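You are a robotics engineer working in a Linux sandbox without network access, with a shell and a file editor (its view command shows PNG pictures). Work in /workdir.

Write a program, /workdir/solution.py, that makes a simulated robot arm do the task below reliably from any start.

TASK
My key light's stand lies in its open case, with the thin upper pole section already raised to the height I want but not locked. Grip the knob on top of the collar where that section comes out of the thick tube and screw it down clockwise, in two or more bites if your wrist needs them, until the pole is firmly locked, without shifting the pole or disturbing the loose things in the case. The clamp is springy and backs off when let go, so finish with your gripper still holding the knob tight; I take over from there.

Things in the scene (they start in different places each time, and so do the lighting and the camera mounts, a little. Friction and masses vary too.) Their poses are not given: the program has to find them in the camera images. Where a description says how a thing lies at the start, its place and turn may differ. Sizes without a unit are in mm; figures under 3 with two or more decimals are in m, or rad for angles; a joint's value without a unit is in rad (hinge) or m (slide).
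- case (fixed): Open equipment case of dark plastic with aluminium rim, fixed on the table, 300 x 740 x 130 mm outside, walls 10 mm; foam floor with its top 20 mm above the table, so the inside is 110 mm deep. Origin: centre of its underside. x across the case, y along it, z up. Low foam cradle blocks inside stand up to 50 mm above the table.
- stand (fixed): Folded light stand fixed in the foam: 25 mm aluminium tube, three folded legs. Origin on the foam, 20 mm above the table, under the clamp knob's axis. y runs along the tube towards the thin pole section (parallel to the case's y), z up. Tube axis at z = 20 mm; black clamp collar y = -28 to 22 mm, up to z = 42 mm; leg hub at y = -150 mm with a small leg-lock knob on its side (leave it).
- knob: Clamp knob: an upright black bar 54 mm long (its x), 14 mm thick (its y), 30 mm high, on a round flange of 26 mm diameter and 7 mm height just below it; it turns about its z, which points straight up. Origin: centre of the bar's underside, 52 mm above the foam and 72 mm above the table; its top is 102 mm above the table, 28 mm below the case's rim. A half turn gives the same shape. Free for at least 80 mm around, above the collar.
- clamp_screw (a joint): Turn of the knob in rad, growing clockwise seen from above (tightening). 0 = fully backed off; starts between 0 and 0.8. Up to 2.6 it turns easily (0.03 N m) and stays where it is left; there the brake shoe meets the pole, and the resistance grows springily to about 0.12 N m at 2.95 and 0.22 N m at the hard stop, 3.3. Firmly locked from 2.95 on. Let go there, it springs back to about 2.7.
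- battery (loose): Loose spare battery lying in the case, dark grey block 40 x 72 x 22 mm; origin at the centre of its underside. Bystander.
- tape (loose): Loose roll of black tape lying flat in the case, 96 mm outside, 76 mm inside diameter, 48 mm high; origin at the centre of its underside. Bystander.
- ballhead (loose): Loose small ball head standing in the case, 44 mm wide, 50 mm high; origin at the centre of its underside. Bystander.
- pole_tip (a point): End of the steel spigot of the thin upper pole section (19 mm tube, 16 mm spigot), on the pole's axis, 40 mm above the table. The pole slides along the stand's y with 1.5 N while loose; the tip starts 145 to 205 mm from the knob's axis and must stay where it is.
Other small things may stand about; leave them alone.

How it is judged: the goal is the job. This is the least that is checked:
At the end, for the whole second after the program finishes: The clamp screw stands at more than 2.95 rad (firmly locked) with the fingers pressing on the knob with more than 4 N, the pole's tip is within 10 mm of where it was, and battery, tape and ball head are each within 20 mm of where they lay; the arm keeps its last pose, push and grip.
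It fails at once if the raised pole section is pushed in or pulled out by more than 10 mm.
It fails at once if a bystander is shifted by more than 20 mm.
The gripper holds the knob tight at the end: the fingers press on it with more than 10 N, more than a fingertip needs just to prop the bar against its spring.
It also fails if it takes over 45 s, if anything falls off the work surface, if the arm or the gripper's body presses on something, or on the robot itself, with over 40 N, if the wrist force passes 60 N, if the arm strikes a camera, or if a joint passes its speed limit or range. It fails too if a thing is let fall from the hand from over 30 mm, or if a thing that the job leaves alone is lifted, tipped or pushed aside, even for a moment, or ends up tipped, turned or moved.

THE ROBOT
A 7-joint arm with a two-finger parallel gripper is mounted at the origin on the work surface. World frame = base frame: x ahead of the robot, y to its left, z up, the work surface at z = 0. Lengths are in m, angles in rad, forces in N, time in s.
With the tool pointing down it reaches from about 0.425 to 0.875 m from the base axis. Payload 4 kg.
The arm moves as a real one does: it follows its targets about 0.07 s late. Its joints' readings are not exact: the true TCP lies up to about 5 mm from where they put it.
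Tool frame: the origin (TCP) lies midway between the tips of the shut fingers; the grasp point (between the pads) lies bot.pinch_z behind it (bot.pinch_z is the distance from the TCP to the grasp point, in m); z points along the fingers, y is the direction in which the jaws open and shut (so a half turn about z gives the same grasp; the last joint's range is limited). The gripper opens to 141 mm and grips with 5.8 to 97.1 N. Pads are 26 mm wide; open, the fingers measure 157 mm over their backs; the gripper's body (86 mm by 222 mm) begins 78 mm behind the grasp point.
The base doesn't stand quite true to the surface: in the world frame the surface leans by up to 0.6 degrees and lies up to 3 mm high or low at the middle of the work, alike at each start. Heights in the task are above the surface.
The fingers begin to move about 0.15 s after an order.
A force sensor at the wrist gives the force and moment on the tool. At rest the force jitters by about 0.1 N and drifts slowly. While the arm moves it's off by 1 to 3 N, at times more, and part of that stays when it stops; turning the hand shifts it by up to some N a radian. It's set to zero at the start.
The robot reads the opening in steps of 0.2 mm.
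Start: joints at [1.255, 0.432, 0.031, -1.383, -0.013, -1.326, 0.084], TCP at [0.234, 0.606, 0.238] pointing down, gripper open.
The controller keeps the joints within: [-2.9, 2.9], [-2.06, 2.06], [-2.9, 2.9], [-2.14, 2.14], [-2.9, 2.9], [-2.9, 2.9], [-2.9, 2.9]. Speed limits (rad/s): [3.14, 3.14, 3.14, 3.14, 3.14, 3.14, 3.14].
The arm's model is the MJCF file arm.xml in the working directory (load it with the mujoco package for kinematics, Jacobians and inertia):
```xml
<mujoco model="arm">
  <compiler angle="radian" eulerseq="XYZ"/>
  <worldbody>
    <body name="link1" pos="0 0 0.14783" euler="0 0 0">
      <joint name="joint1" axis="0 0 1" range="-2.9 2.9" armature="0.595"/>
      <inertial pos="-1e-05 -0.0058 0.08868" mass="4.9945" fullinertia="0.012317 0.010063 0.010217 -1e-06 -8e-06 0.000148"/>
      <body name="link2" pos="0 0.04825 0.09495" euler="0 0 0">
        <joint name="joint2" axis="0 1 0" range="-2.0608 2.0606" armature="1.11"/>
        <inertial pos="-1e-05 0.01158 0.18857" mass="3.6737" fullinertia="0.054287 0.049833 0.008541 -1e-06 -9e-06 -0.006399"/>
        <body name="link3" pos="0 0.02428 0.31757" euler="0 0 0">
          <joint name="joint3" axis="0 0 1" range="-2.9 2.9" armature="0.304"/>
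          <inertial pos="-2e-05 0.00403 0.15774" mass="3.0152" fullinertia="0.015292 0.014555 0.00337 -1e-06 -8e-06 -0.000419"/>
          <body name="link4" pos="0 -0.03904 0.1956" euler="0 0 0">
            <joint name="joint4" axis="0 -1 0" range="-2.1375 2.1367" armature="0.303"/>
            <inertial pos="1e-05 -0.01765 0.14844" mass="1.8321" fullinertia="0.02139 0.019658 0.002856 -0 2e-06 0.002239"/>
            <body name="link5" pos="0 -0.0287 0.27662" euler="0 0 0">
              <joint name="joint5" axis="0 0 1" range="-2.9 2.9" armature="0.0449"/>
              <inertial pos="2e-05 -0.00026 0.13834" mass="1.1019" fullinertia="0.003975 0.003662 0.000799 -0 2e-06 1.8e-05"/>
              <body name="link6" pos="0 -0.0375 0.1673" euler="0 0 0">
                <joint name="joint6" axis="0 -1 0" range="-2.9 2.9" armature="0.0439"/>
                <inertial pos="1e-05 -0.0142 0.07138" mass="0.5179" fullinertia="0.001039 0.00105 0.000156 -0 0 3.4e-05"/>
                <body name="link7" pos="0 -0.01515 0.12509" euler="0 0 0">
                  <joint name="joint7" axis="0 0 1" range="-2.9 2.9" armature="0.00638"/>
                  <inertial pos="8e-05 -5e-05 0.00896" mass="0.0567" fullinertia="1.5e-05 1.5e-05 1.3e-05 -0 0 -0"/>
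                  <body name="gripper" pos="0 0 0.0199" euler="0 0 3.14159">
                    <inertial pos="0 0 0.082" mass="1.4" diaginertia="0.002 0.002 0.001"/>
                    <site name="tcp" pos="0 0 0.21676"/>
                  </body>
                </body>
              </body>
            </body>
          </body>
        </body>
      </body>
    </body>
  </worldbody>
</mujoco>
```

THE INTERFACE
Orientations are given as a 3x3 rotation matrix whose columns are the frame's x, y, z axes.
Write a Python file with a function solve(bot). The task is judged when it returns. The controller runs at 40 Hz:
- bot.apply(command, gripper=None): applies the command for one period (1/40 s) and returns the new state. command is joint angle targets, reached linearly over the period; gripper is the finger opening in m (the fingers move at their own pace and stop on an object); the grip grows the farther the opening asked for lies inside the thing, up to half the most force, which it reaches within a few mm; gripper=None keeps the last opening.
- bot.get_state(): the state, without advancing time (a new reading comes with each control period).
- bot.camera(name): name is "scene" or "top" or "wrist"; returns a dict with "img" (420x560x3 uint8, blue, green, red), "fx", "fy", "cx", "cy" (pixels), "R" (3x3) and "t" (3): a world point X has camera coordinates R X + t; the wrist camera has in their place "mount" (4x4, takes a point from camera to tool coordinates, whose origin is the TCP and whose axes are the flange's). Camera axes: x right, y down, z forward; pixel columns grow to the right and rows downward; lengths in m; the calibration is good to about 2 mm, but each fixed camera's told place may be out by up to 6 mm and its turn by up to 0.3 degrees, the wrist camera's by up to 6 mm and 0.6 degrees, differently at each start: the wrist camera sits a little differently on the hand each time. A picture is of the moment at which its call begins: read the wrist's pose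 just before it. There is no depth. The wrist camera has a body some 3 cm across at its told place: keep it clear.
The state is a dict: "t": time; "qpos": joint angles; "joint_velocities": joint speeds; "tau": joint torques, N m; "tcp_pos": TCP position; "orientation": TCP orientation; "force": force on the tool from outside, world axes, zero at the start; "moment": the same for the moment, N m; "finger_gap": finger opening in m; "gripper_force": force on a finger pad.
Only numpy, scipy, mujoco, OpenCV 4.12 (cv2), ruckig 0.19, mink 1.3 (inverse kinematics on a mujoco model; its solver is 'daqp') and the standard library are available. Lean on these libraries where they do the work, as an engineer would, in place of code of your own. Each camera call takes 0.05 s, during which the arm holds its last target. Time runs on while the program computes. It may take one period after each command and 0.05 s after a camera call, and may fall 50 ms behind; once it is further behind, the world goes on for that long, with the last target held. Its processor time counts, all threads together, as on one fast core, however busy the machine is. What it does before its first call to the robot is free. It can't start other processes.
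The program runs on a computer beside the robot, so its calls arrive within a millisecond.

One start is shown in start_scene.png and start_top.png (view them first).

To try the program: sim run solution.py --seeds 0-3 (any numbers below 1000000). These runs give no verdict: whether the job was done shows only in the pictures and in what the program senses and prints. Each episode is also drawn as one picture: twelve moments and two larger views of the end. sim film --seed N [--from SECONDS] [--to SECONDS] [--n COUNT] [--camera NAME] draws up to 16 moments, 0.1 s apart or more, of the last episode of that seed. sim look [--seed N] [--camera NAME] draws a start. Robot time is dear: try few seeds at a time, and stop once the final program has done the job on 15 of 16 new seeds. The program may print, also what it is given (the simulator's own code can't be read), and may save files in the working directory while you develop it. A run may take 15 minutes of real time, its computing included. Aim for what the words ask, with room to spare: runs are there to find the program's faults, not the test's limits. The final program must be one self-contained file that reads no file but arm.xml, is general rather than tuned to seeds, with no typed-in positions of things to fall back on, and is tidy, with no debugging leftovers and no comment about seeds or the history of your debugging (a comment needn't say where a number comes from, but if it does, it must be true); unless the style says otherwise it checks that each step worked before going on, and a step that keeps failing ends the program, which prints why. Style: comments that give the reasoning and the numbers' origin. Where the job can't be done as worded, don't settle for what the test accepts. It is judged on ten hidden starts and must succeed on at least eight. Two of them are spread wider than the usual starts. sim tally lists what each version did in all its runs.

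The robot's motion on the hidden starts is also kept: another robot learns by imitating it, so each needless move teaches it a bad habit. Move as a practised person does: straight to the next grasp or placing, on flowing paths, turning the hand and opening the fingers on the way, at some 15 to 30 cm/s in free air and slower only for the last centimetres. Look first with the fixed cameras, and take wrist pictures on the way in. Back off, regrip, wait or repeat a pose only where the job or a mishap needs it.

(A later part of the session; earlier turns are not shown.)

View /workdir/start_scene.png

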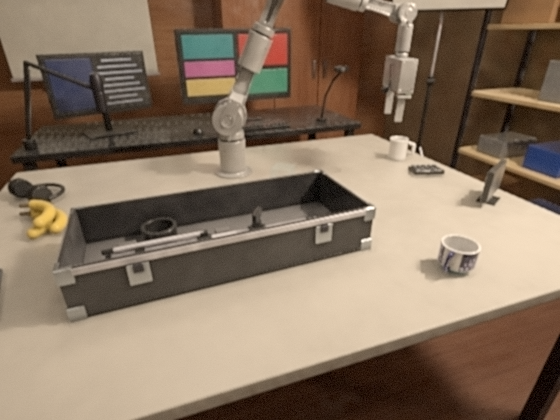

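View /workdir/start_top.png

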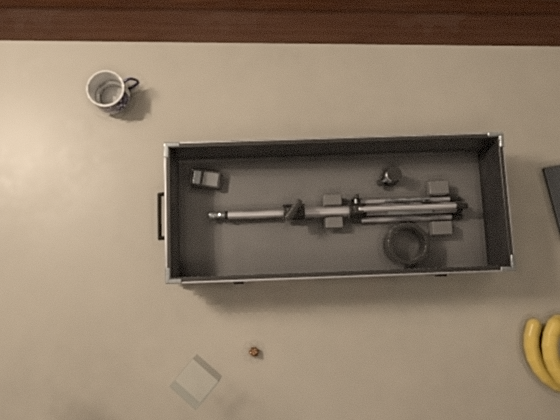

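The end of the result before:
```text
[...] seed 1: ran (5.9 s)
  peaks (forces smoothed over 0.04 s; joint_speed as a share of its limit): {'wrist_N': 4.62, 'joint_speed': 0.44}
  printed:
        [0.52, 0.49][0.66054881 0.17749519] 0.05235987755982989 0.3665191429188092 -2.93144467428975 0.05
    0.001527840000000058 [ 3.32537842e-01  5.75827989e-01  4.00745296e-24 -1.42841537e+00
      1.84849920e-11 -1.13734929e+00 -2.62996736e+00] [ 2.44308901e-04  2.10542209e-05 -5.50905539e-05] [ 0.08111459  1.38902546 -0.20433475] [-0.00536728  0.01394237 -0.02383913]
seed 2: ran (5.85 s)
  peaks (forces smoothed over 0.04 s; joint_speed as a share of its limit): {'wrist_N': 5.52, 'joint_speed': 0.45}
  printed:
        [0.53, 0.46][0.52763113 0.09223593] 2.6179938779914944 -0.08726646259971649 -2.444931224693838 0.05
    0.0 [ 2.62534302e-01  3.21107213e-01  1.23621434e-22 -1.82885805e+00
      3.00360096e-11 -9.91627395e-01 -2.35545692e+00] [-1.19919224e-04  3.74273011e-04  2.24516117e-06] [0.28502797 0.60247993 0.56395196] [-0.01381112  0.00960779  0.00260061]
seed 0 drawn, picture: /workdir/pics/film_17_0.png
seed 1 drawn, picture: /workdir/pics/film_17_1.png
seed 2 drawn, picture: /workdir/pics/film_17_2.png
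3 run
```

```bash
cd /workdir; cat > wv.py <<'E'
import pickle,glob,cv2,numpy as np,os
fs=sorted(glob.glob('data/w_*.pkl'),key=os.path.getmtime)
D=[pickle.load(open(f,'rb')) for f in fs]
cv2.imwrite('m.png',np.vstack([np.hstack([d['pics'][i][1]['img'] for d in D[:3]]) for i in (1,2,3,5)]))
cv2.imwrite('m2.png',np.vstack([np.hstack([cv2.resize(cv2.convertScaleAbs(d['pics'][i][1]['img'][150:310,210:380],alpha=1.6),None,fx=3.4,fy=3.4,interpolation=cv2.INTER_CUBIC) for d in D[:3]]) for i in (3,4,5)]))
for s,_ in D[0]['pics']: print(s['t'],s['tcp_pos'].round(3),s['finger_gap'])
E
python wv.py
```

View /workdir/m.png

View /workdir/m2.png

View /workdir/pics/film_17_0.png

```text
0.05 [0.233 0.608 0.238] 0.14053000000000002
1.975 [0.43  0.261 0.241] 0.04991
2.525 [0.495 0.138 0.241] 0.04991
3.075 [0.521 0.095 0.206] 0.04991
3.7 [0.521 0.097 0.145] 0.04991
4.475 [0.521 0.097 0.125] 0.04991
```

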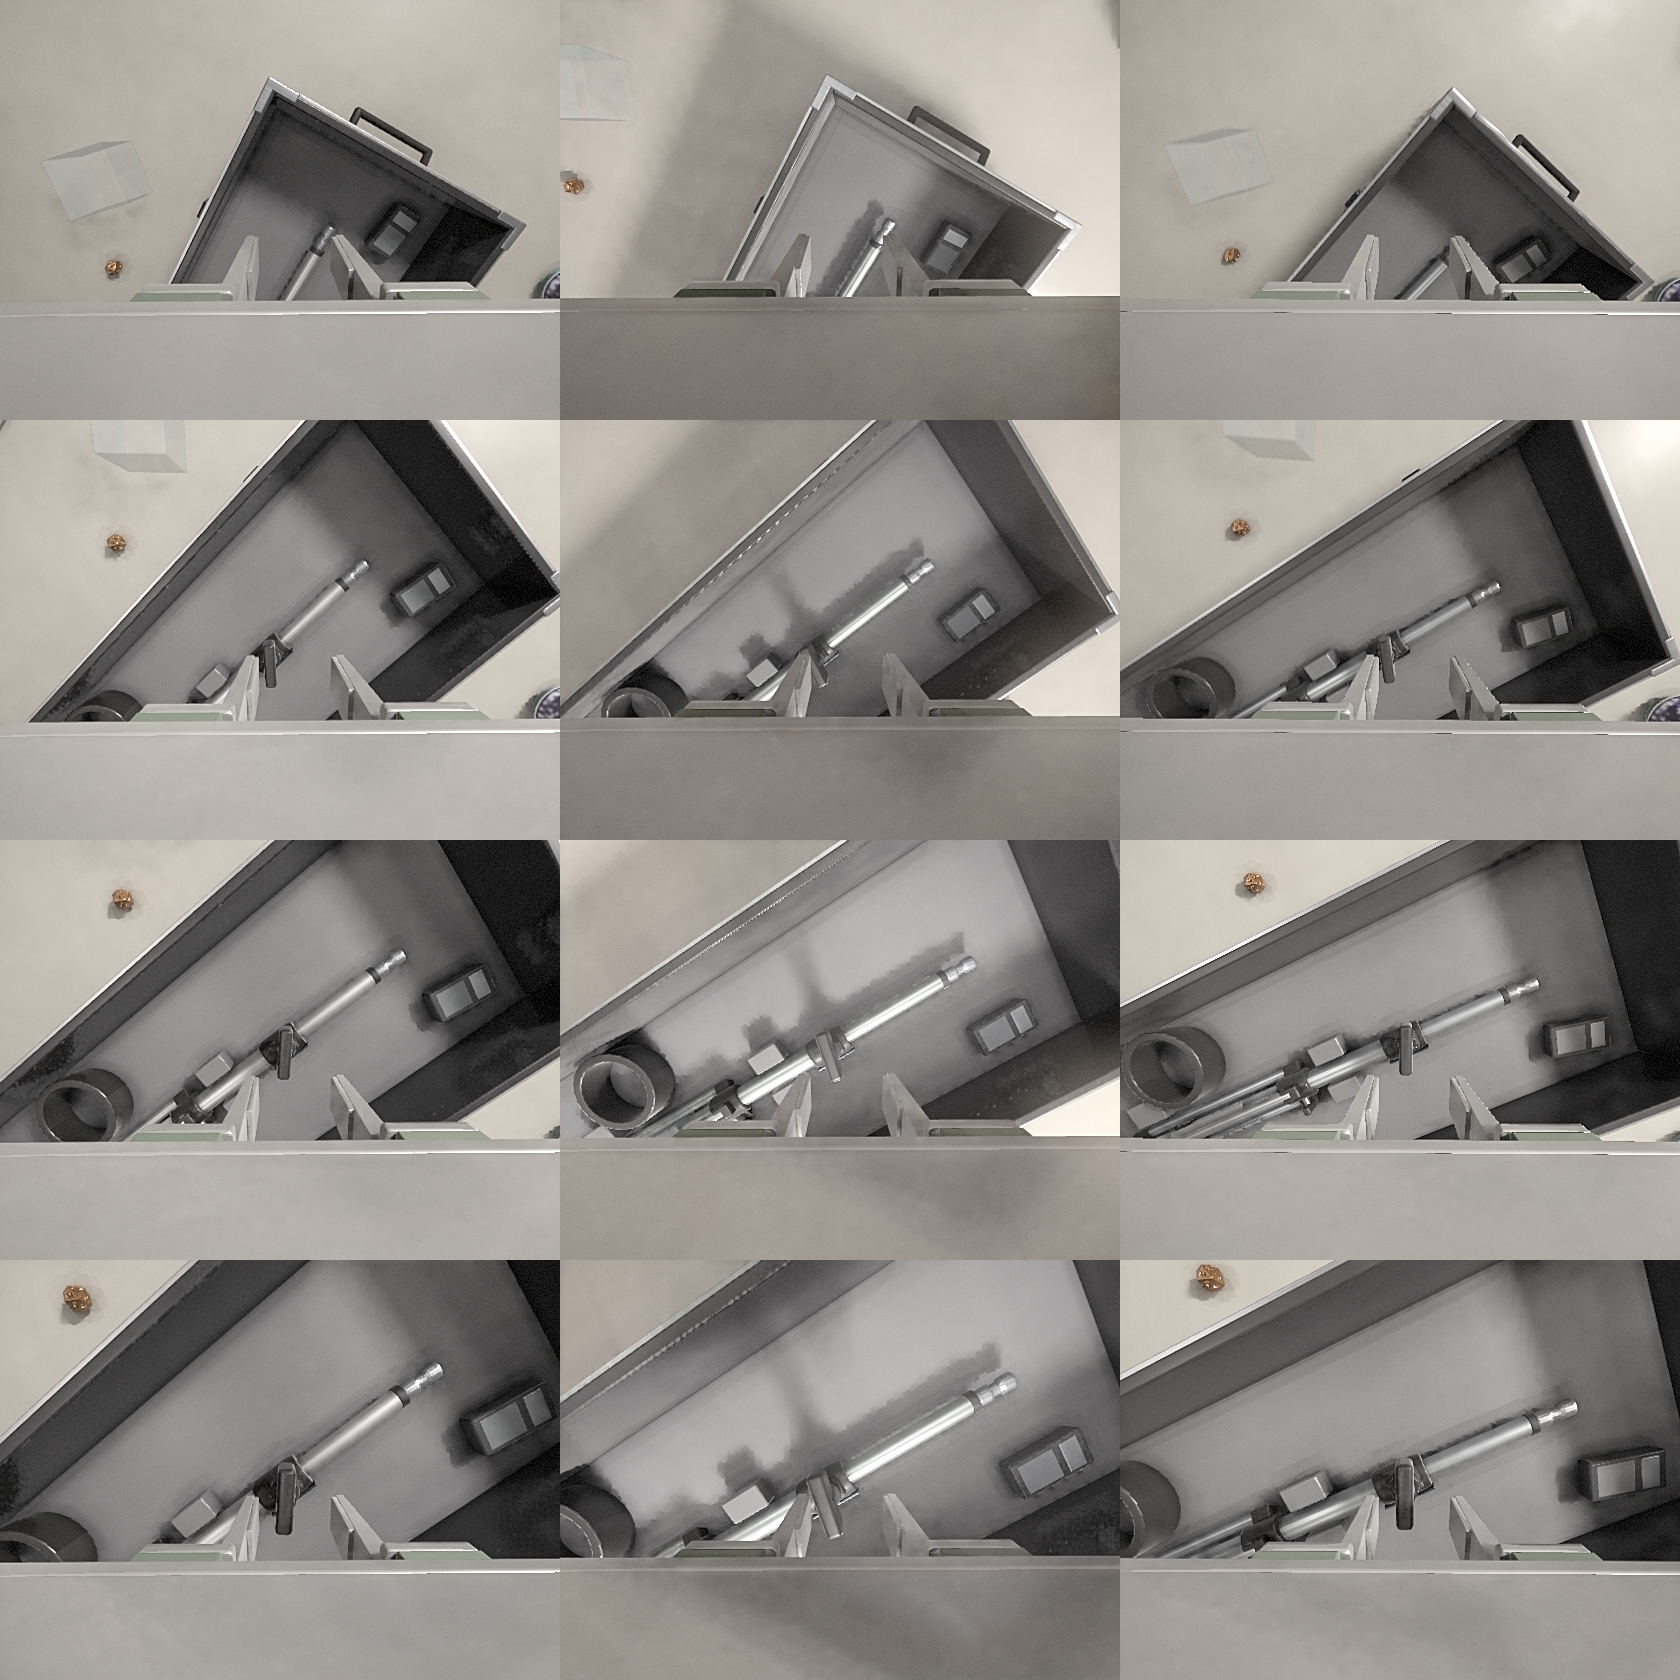

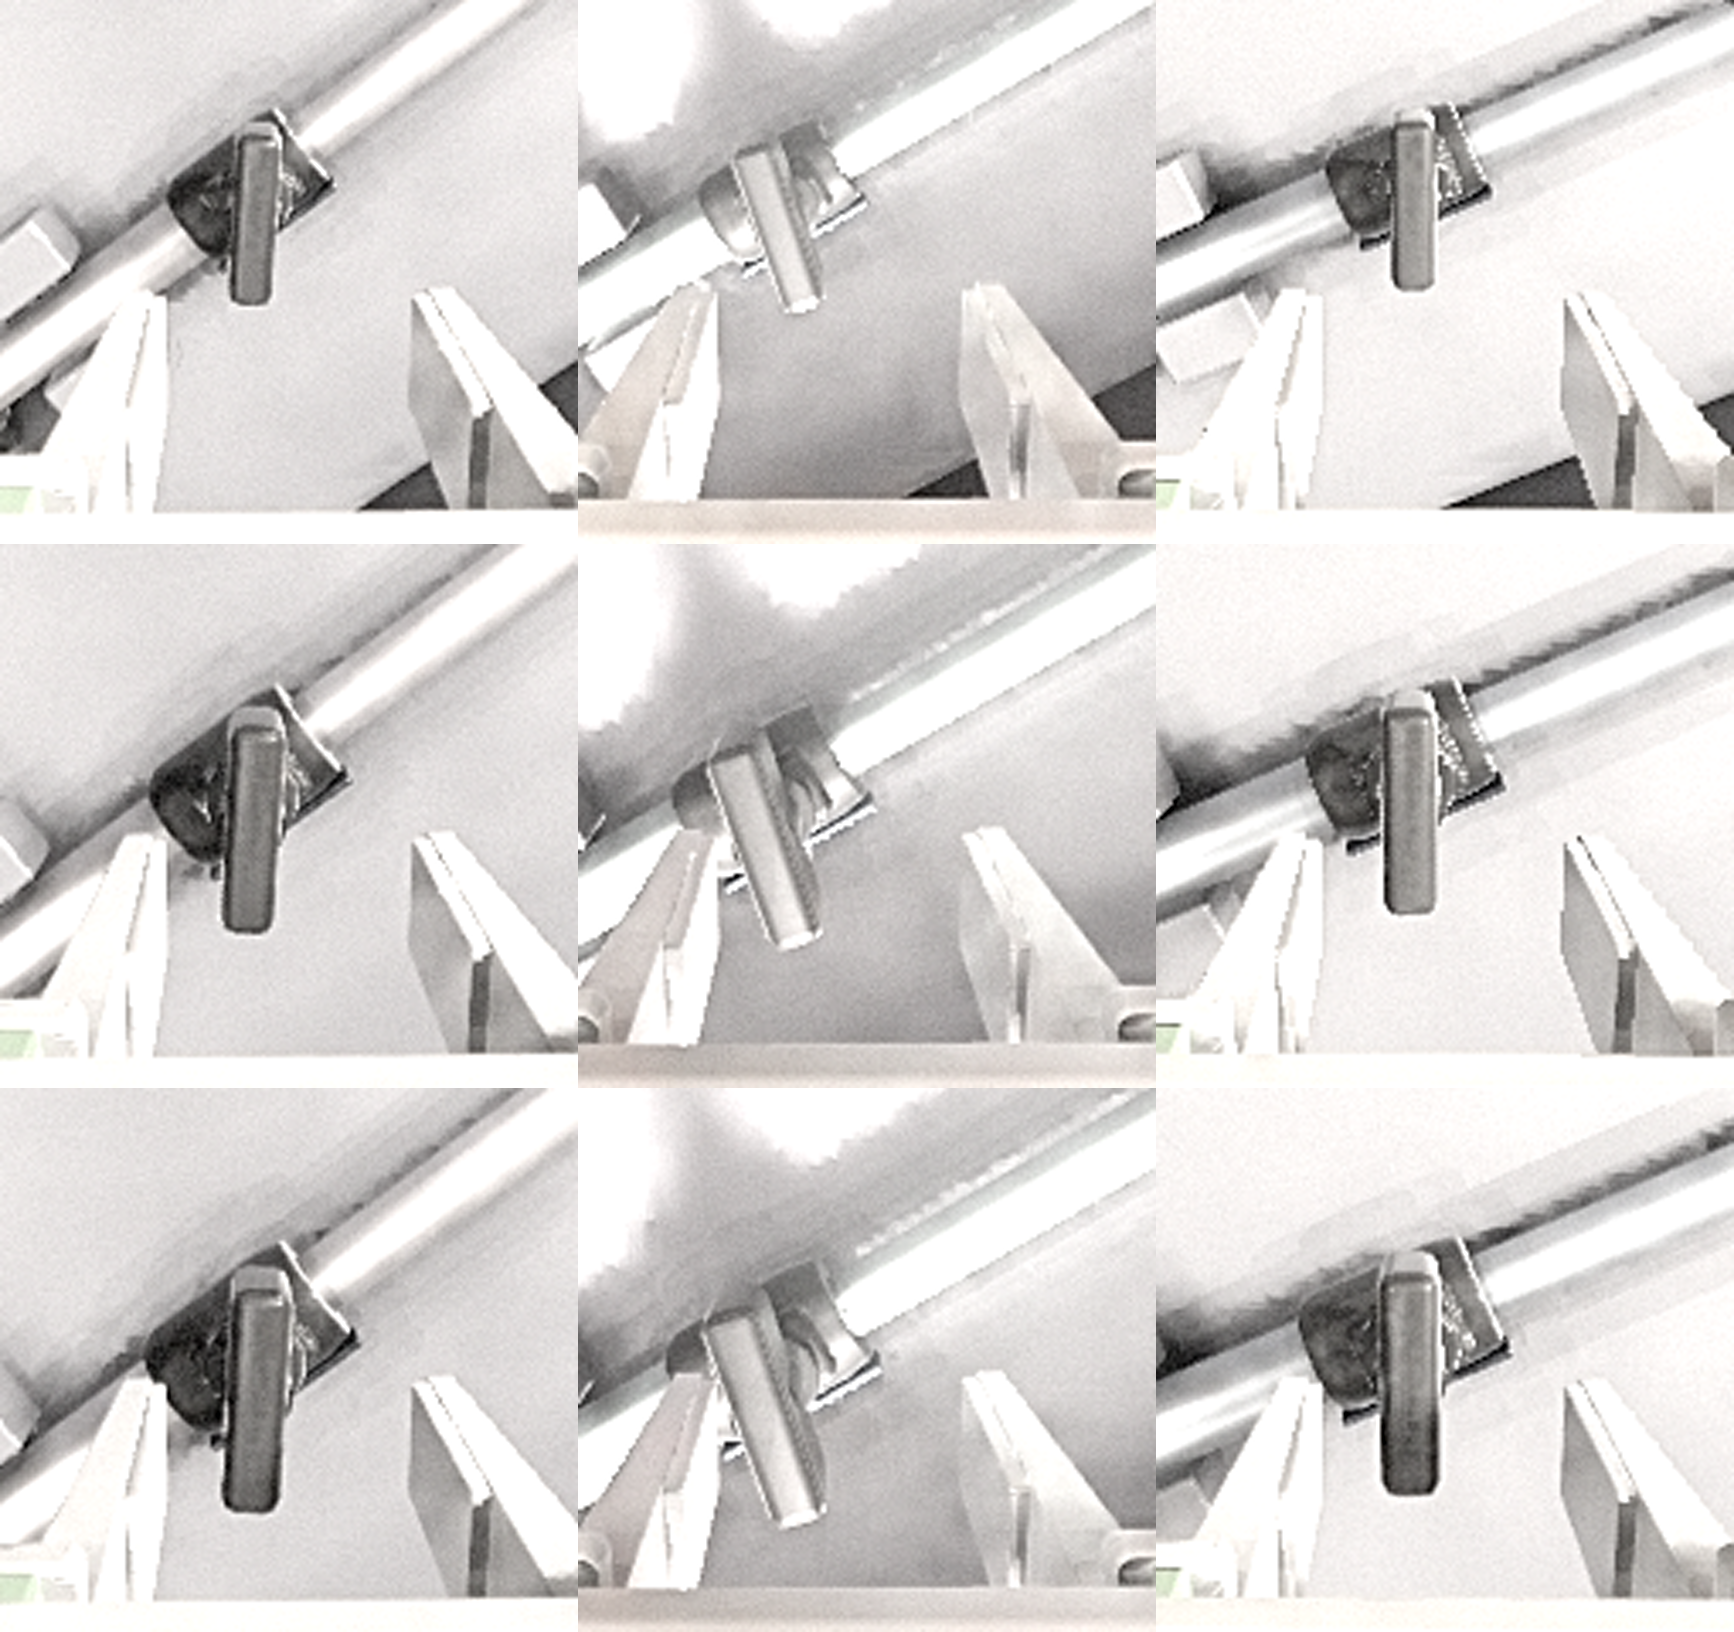

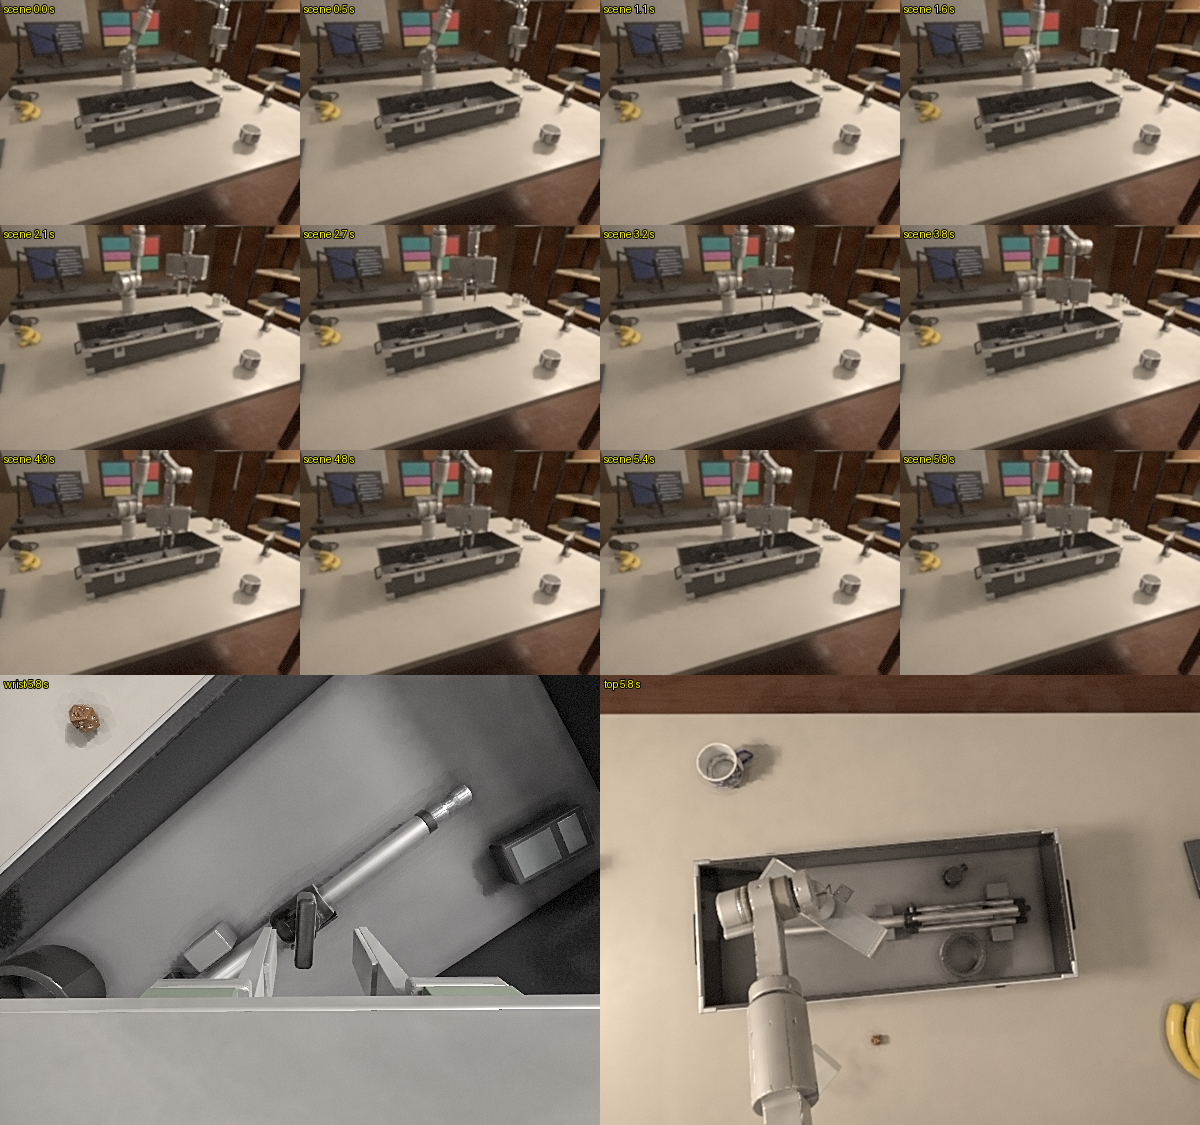

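```bash
cd /workdir; cat > fv.py <<'E'
import pickle,glob,cv2,numpy as np,os
fs=sorted(glob.glob('data/w_*.pkl'),key=os.path.getmtime)
D=[pickle.load(open(f,'rb')) for f in fs]
def pr(c,P):
    M=c['mount'];X=(P-M[:3,3])@M[:3,:3]
    return np.stack([c['fx']*X[:,0]/X[:,2]+c['cx'],c['fy']*X[:,1]/X[:,2]+c['cy']],-1)
rows=[];Z=6
for d in D[:3]:
    s,c=d['pics'][3];im=np.mean([d['pics'][i][1]['img'] for i in (3,)],0).astype(np.uint8)
    v=cv2.resize(im[220:315,180:430],None,fx=Z,fy=Z,interpolation=cv2.INTER_CUBIC)
    for sg in(-1,1):
        P=np.array([[.013,0,0],[-.013,0,0],[-.013,0,-.05],[.013,0,-.05]])+[0,sg*s['finger_gap']/2,0]
        cv2.polylines(v,[((pr(c,P)-[180,220]+.5)*Z).astype(np.int32)],True,(0,255,0))
    rows.append(v)
cv2.imwrite('m.png',np.vstack(rows))
E
python fv.py
```

View /workdir/m.png

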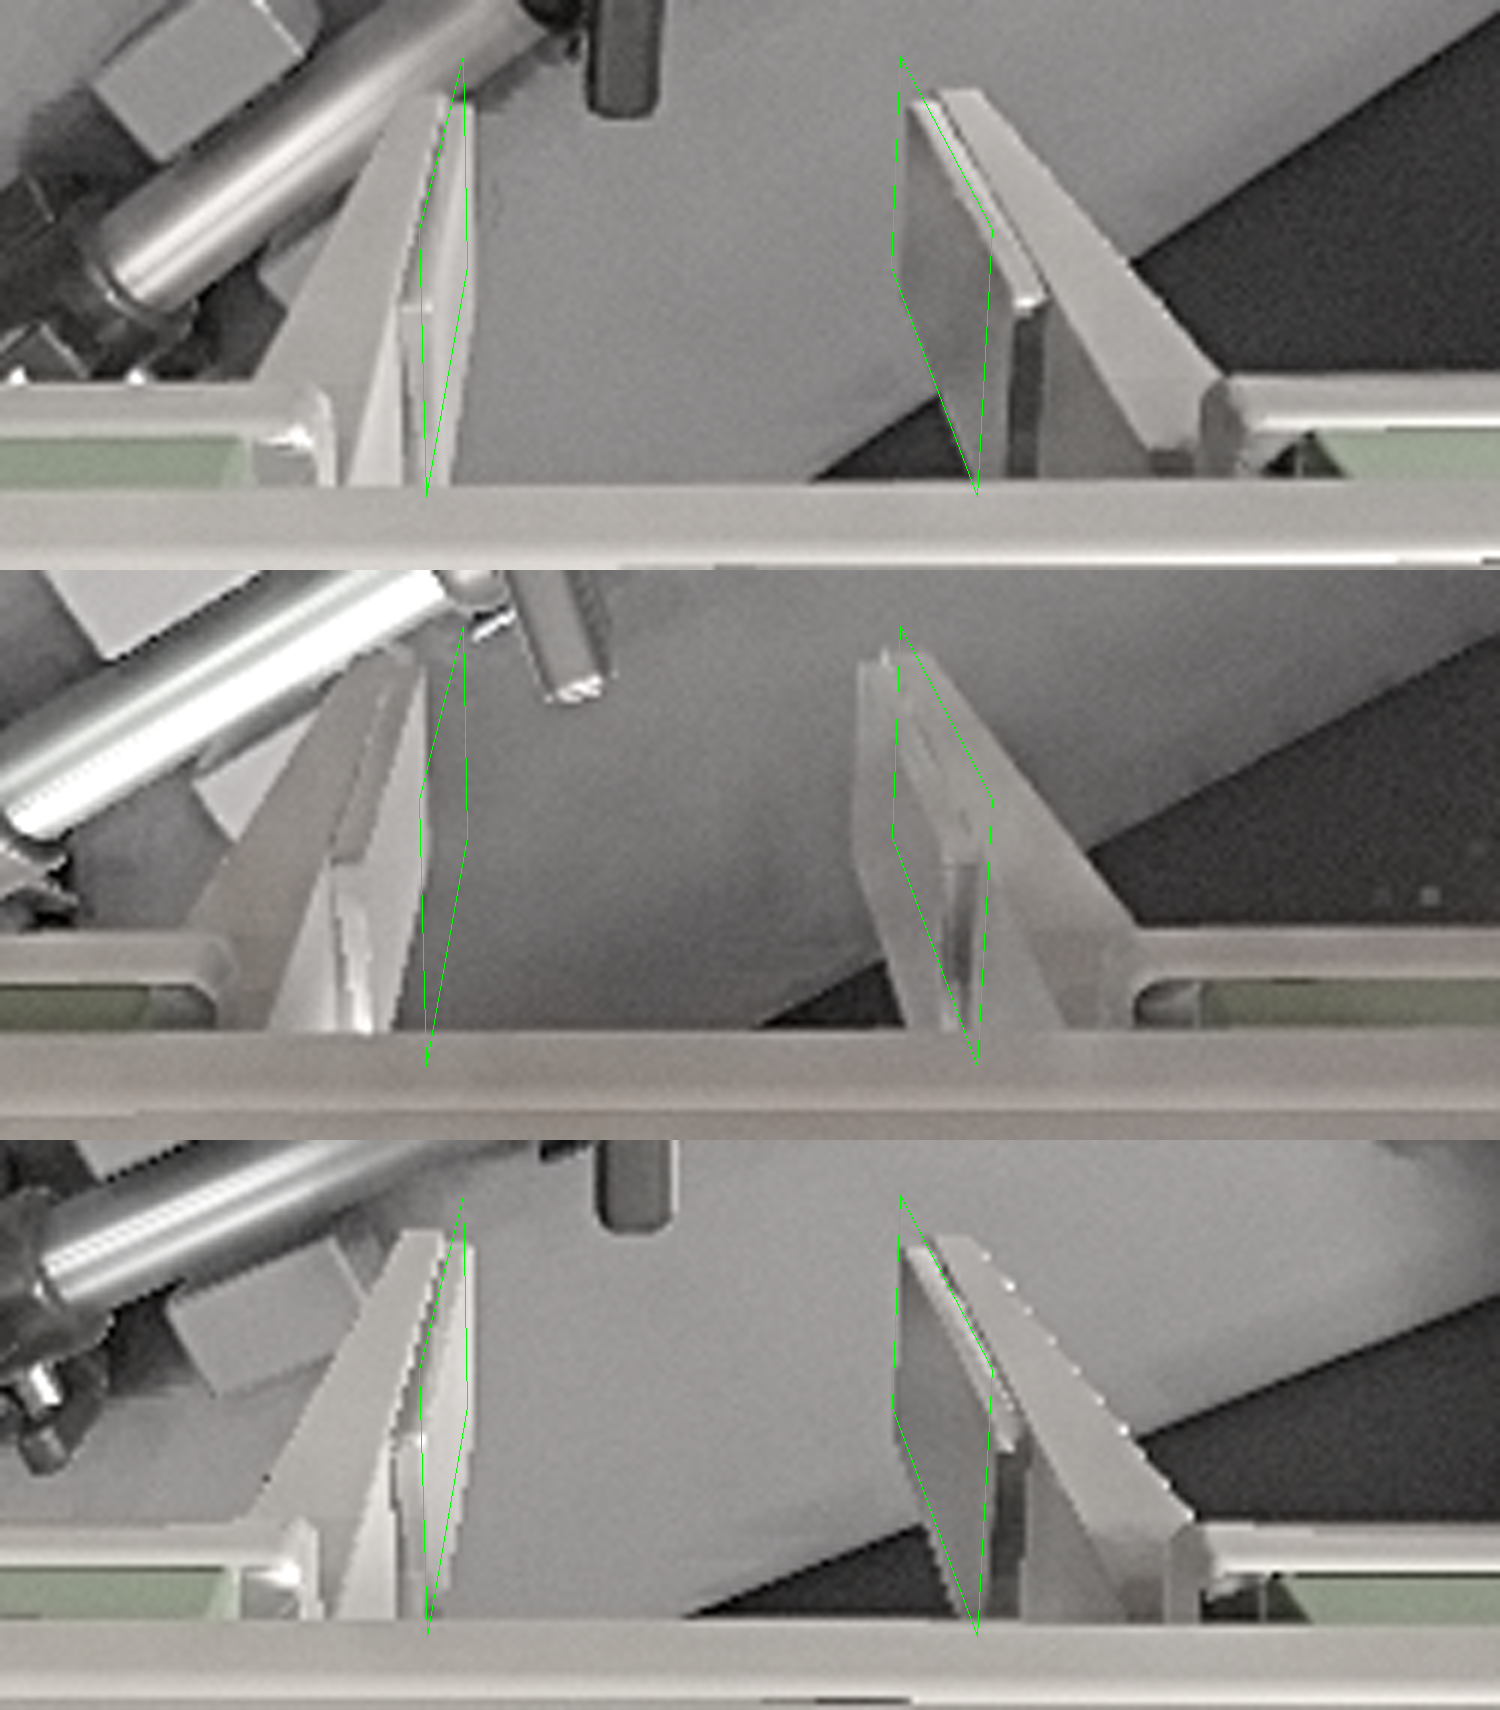

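```bash
cd /workdir; cat > wfit.py <<'E'
import pickle,glob,cv2,numpy as np,os,time
cv2.setNumThreads(1)
def grads(img):
    g=cv2.GaussianBlur(np.log(cv2.cvtColor(img,cv2.COLOR_BGR2GRAY).astype(np.float32)+8),(0,0),.7)
    gx=cv2.Sobel(g,cv2.CV_32F,1,0,scale=1/8);gy=cv2.Sobel(g,cv2.CV_32F,0,1,scale=1/8)
    return np.dstack([gx,gy])
def pix(c,X): return X[...,:2]/X[...,2:]*[c['fx'],c['fy']]+[c['cx'],c['cy']]
def score(c,G,segs,n=14,eps=.04):
    # segs K,S,2,3 in camera coords
    e=pix(c,segs).astype(np.float32);d=e[:,:,1]-e[:,:,0]
    P=e[:,:,:1]+d[:,:,None]*np.linspace(0,1,n,dtype=np.float32)[:,None]
    g=cv2.remap(G,P.reshape(len(P),-1,2),None,cv2.INTER_LINEAR).reshape(P.shape)
    d/=np.linalg.norm(d,axis=-1,keepdims=True)
    a=g[...,0]*d[...,1:]-g[...,1]*d[...,:1];b=g[...,0]*d[...,:1]+g[...,1]*d[...,1:]
    return ((abs(a)-abs(b))/(np.hypot(a,b)+eps)).mean(-1)
def grid(c,span,n):
    return c+np.stack(np.meshgrid(*[np.linspace(-s,s,k) if k>1 else [0.] for s,k in zip(span,n)],indexing='ij'),-1).reshape(-1,len(c))
def pad_segs(gap,w=.013,L=.056,z0=0):
    S=[]
    for s in(-1,1):
        y=s*gap/2
        S+=[[[w-.002,y,z0],[-w+.002,y,z0]],[[w,y,-.003],[w,y,-L+.004]],[[-w,y,-.003],[-w,y,-.03]]]
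    return np.array(S)
def fit_pads(pics,**k):
    Gs=[grads(c['img']) for s,c in pics]
    def f(C):
        t=0
        for (s,c),G in zip(pics,Gs):
            M=c['mount'];t=t+score(c,G,(pad_segs(s['finger_gap'],**k)[None]-M[:3,3]-C[:,None,None])@M[:3,:3]).mean(1)
        return t/len(pics)
    C=grid(np.zeros(3),[.01,.01,.008],[21,21,9]);v=f(C);b=C[v.argmax()]
    for sp in(.001,.0004):
        C=grid(b,[sp,sp,2*sp],[7,7,5]);v=f(C);b=C[v.argmax()]
    return b,v.max()
def bar_segs(C):
    l,w=.027,.007
    S=np.array([[[-l+.003,w],[l-.003,w]],[[-l+.003,-w],[l-.003,-w]],[[l,-w+.002],[l,w-.002]],[[-l,-w+.002],[-l,w-.002]]])
    z=(S[...,0]+1j*S[...,1])*np.exp(1j*C[:,3,None,None])+(C[:,0]+1j*C[:,1])[:,None,None]
    return np.stack([z.real,z.imag,np.broadcast_to(C[:,2,None,None]-.0015,z.shape)],-1)
def campose(s,c,off):
    M=c['mount'];return s['orientation']@M[:3,:3],s['tcp_pos']+s['orientation']@(M[:3,3]+off)
def fit_bar(pics,off,guess,fitz=False):
    Gs=[grads(c['img']) for s,c in pics]
    def f(C):
        t=0;S=bar_segs(C)
        for (s,c),G in zip(pics,Gs):
            R,o=campose(s,c,off);t=t+score(c,G,(S-o)@R)@[.33,.33,.17,.17]
        return t/len(pics)
    C=grid(guess,[.014,.014,0,.3],[25,25,1,13]);v=f(C);b=C[v.argmax()]
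    for sp in(.0015,.0006,.0003):
        C=grid(b,[sp,sp,sp*4,sp*30],[7,7,7 if fitz else 1,5]);v=f(C);b=C[v.argmax()]
    return b,v.max()
def draw(s,c,off,b,Z=4):
    v=cv2.resize(c['img'][160:305,210:380],None,fx=Z,fy=Z,interpolation=cv2.INTER_CUBIC);M=c['mount'];R,o=campose(s,c,off)
    for S in list(pix(c,(pad_segs(s['finger_gap'])-M[:3,3]-off)@M[:3,:3]))+list(pix(c,(bar_segs(b[None])[0]-o)@R)):
        cv2.polylines(v,[((S-[210,160]+.5)*Z).astype(np.int32)],False,(0,255,0))
    return v
if __name__=='__main__':
    np.set_printoptions(precision=2,suppress=True,linewidth=200)
    for f in sorted(glob.glob('data/g_*.pkl'),key=os.path.getmtime):
        d=pickle.load(open(f,'rb'));t=time.time();b,v=fit_pads([(d['state'],d['wrist'])]);print(b*1e3,round(v,2),round(time.time()-t,3))
    rows=[]
    for f in sorted(glob.glob('data/w_*.pkl'),key=os.path.getmtime):
        d=pickle.load(open(f,'rb'));P=d['pics']
        for i in range(6): b,v=fit_pads([P[i]]);print(i,b*1e3,round(v,2))
        for w in(.011,.012,.013,.014): b,v=fit_pads(P,w=w);print('w',w,b*1e3,round(v,3))
        off,v=fit_pads([P[0],P[3]]);g=np.array([*d['knob'],.102,d['bar']])
        for ii in([3],[4],[5],[3,4],[2,3,4]):
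            for fz in(0,1):
                b,v=fit_bar([P[i] for i in ii],off,g,fz);print(ii,fz,(b-g)*[1e3,1e3,1e3,1],round(v,2),end='   ')
            print()
        rows.append(np.hstack([draw(*P[i],off,fit_bar([P[i]],off,g)[0]) for i in(3,4)]))
    cv2.imwrite('m.png',np.vstack(rows))
E
python wfit.py
```

View /workdir/m.png

```text
[ 4.   -0.87  1.4 ] 0.55 0.064
[1.33 4.67 1.  ] 0.42 0.047
[ 5.13 -0.33 -0.6 ] 0.62 0.045
[0.4  0.67 2.4 ] 0.64 0.054
[-4.67 -0.87 -2.  ] 0.52 0.045
[-0.67  0.33 -5.  ] 0.62 0.045
[ 0.33 -1.33  5.  ] 0.43 0.045
[0.87 1.87 1.8 ] 0.61 0.046
[1.53 2.33 1.4 ] 0.56 0.051
[-1.   -1.87  1.4 ] 0.54 0.045
[ 3.87  4.53 -3.  ] 0.61 0.045
[ 5.47 -1.53 -2.  ] 0.53 0.047
[-2.33  1.    2.6 ] 0.39 0.045
[-0.53 -2.67  3.  ] 0.53 0.051
0 [ 4.   -0.87  1.  ] 0.55
1 [ 4.87 -1.2   2.  ] 0.57
2 [ 4.   -0.87  2.8 ] 0.54
3 [ 4.13 -1.    3.2 ] 0.57
4 [ 4.13 -1.13  1.2 ] 0.61
5 [ 3.73 -0.87  2.4 ] 0.63
w 0.011 [ 3.47 -1.    1.6 ] 0.578
w 0.012 [ 3.87 -0.87  2.4 ] 0.605
w 0.013 [ 4.13 -1.13  1.  ] 0.571
w 0.014 [ 5.   -1.13  1.4 ] 0.493
[3] 0 [-3.3 -6.7  0.   0. ] 0.5   [3] 1 [-2.4  -7.5  -4.4   0.01] 0.5   
[4] 0 [-2.6  -6.03  0.   -0.03] 0.6   [4] 1 [-2.4  -6.13 -0.8  -0.03] 0.6   
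[5] 0 [-2.53 -6.43  0.   -0.03] 0.6   [5] 1 [-1.93 -6.53 -1.6  -0.02] 0.6   
[3, 4] 0 [-3.03 -6.63  0.   -0.03] 0.53   [3, 4] 1 [-2.73 -6.83 -1.2  -0.03] 0.53   
[2, 3, 4] 0 [-3.   -6.7   0.   -0.03] 0.49   [2, 3, 4] 1 [-3.   -6.7   0.   -0.03] 0.49   
0 [2.87 4.47 0.4 ] 0.41
1 [ 3.53  4.67 -1.  ] 0.52
2 [3.53 4.53 1.  ] 0.58
3 [4.   4.53 1.6 ] 0.58
4 [3.67 4.67 3.  ] 0.56
5 [3.53 4.67 2.  ] 0.51
w 0.011 [2.6  4.67 0.6 ] 0.506
w 0.012 [3.   4.67 2.  ] 0.542
w 0.013 [3.33 4.53 1.2 ] 0.512
w 0.014 [4.   4.53 1.  ] 0.447
[3] 0 [  5.17 -14.9    0.     0.07] 0.44   [3] 1 [  6.57 -15.2   -4.4    0.08] 0.47   
[4] 0 [  3.27 -15.     0.     0.08] 0.49   [4] 1 [  7.07 -15.8   -8.     0.09] 0.55   
[5] 0 [  5.73 -14.5    0.     0.07] 0.49   [5] 1 [  7.33 -15.6   -8.     0.09] 0.55   
[3, 4] 0 [  2.87 -15.     0.     0.09] 0.44   [3, 4] 1 [  7.07 -15.6   -7.2    0.08] 0.5   
[2, 3, 4] 0 [  4.97 -14.8    0.     0.09] 0.4   [2, 3, 4] 1 [  7.07 -15.6   -7.2    0.08] 0.46   
0 [ 5.13 -0.33 -0.6 ] 0.62
1 [ 5.67 -0.67  0.4 ] 0.55
2 [ 5.27 -0.47  1.  ] 0.6
3 [ 5.27 -0.47 -1.4 ] 0.6
4 [ 5.13 -0.33 -1.4 ] 0.62
5 [ 4.87 -0.33 -1.6 ] 0.66
w 0.011 [ 4.47 -0.47 -1.  ] 0.597
w 0.012 [ 5.   -0.47 -0.4 ] 0.631
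w 0.013 [ 5.13 -0.47 -1.4 ] 0.595
w 0.014 [ 4.33 -0.2  -1.4 ] 0.531
[3] 0 [-6.5  -4.67  0.    0.08] 0.48   [3] 1 [-6.   -4.97 -3.2   0.08] 0.5   
[4] 0 [-5.83 -4.47  0.    0.05] 0.59   [4] 1 [-5.13 -4.77 -3.2   0.03] 0.59   
[5] 0 [-6.43 -4.    0.    0.03] 0.63   [5] 1 [-4.83 -4.6  -4.4   0.03] 0.68   
[3, 4] 0 [-5.53 -3.17  0.    0.  ] 0.53   [3, 4] 1 [-4.63 -3.57 -3.6   0.  ] 0.54   
[2, 3, 4] 0 [-5.93 -4.27  0.    0.03] 0.53   [2, 3, 4] 1 [-5.63 -4.47 -1.6   0.03] 0.54
```

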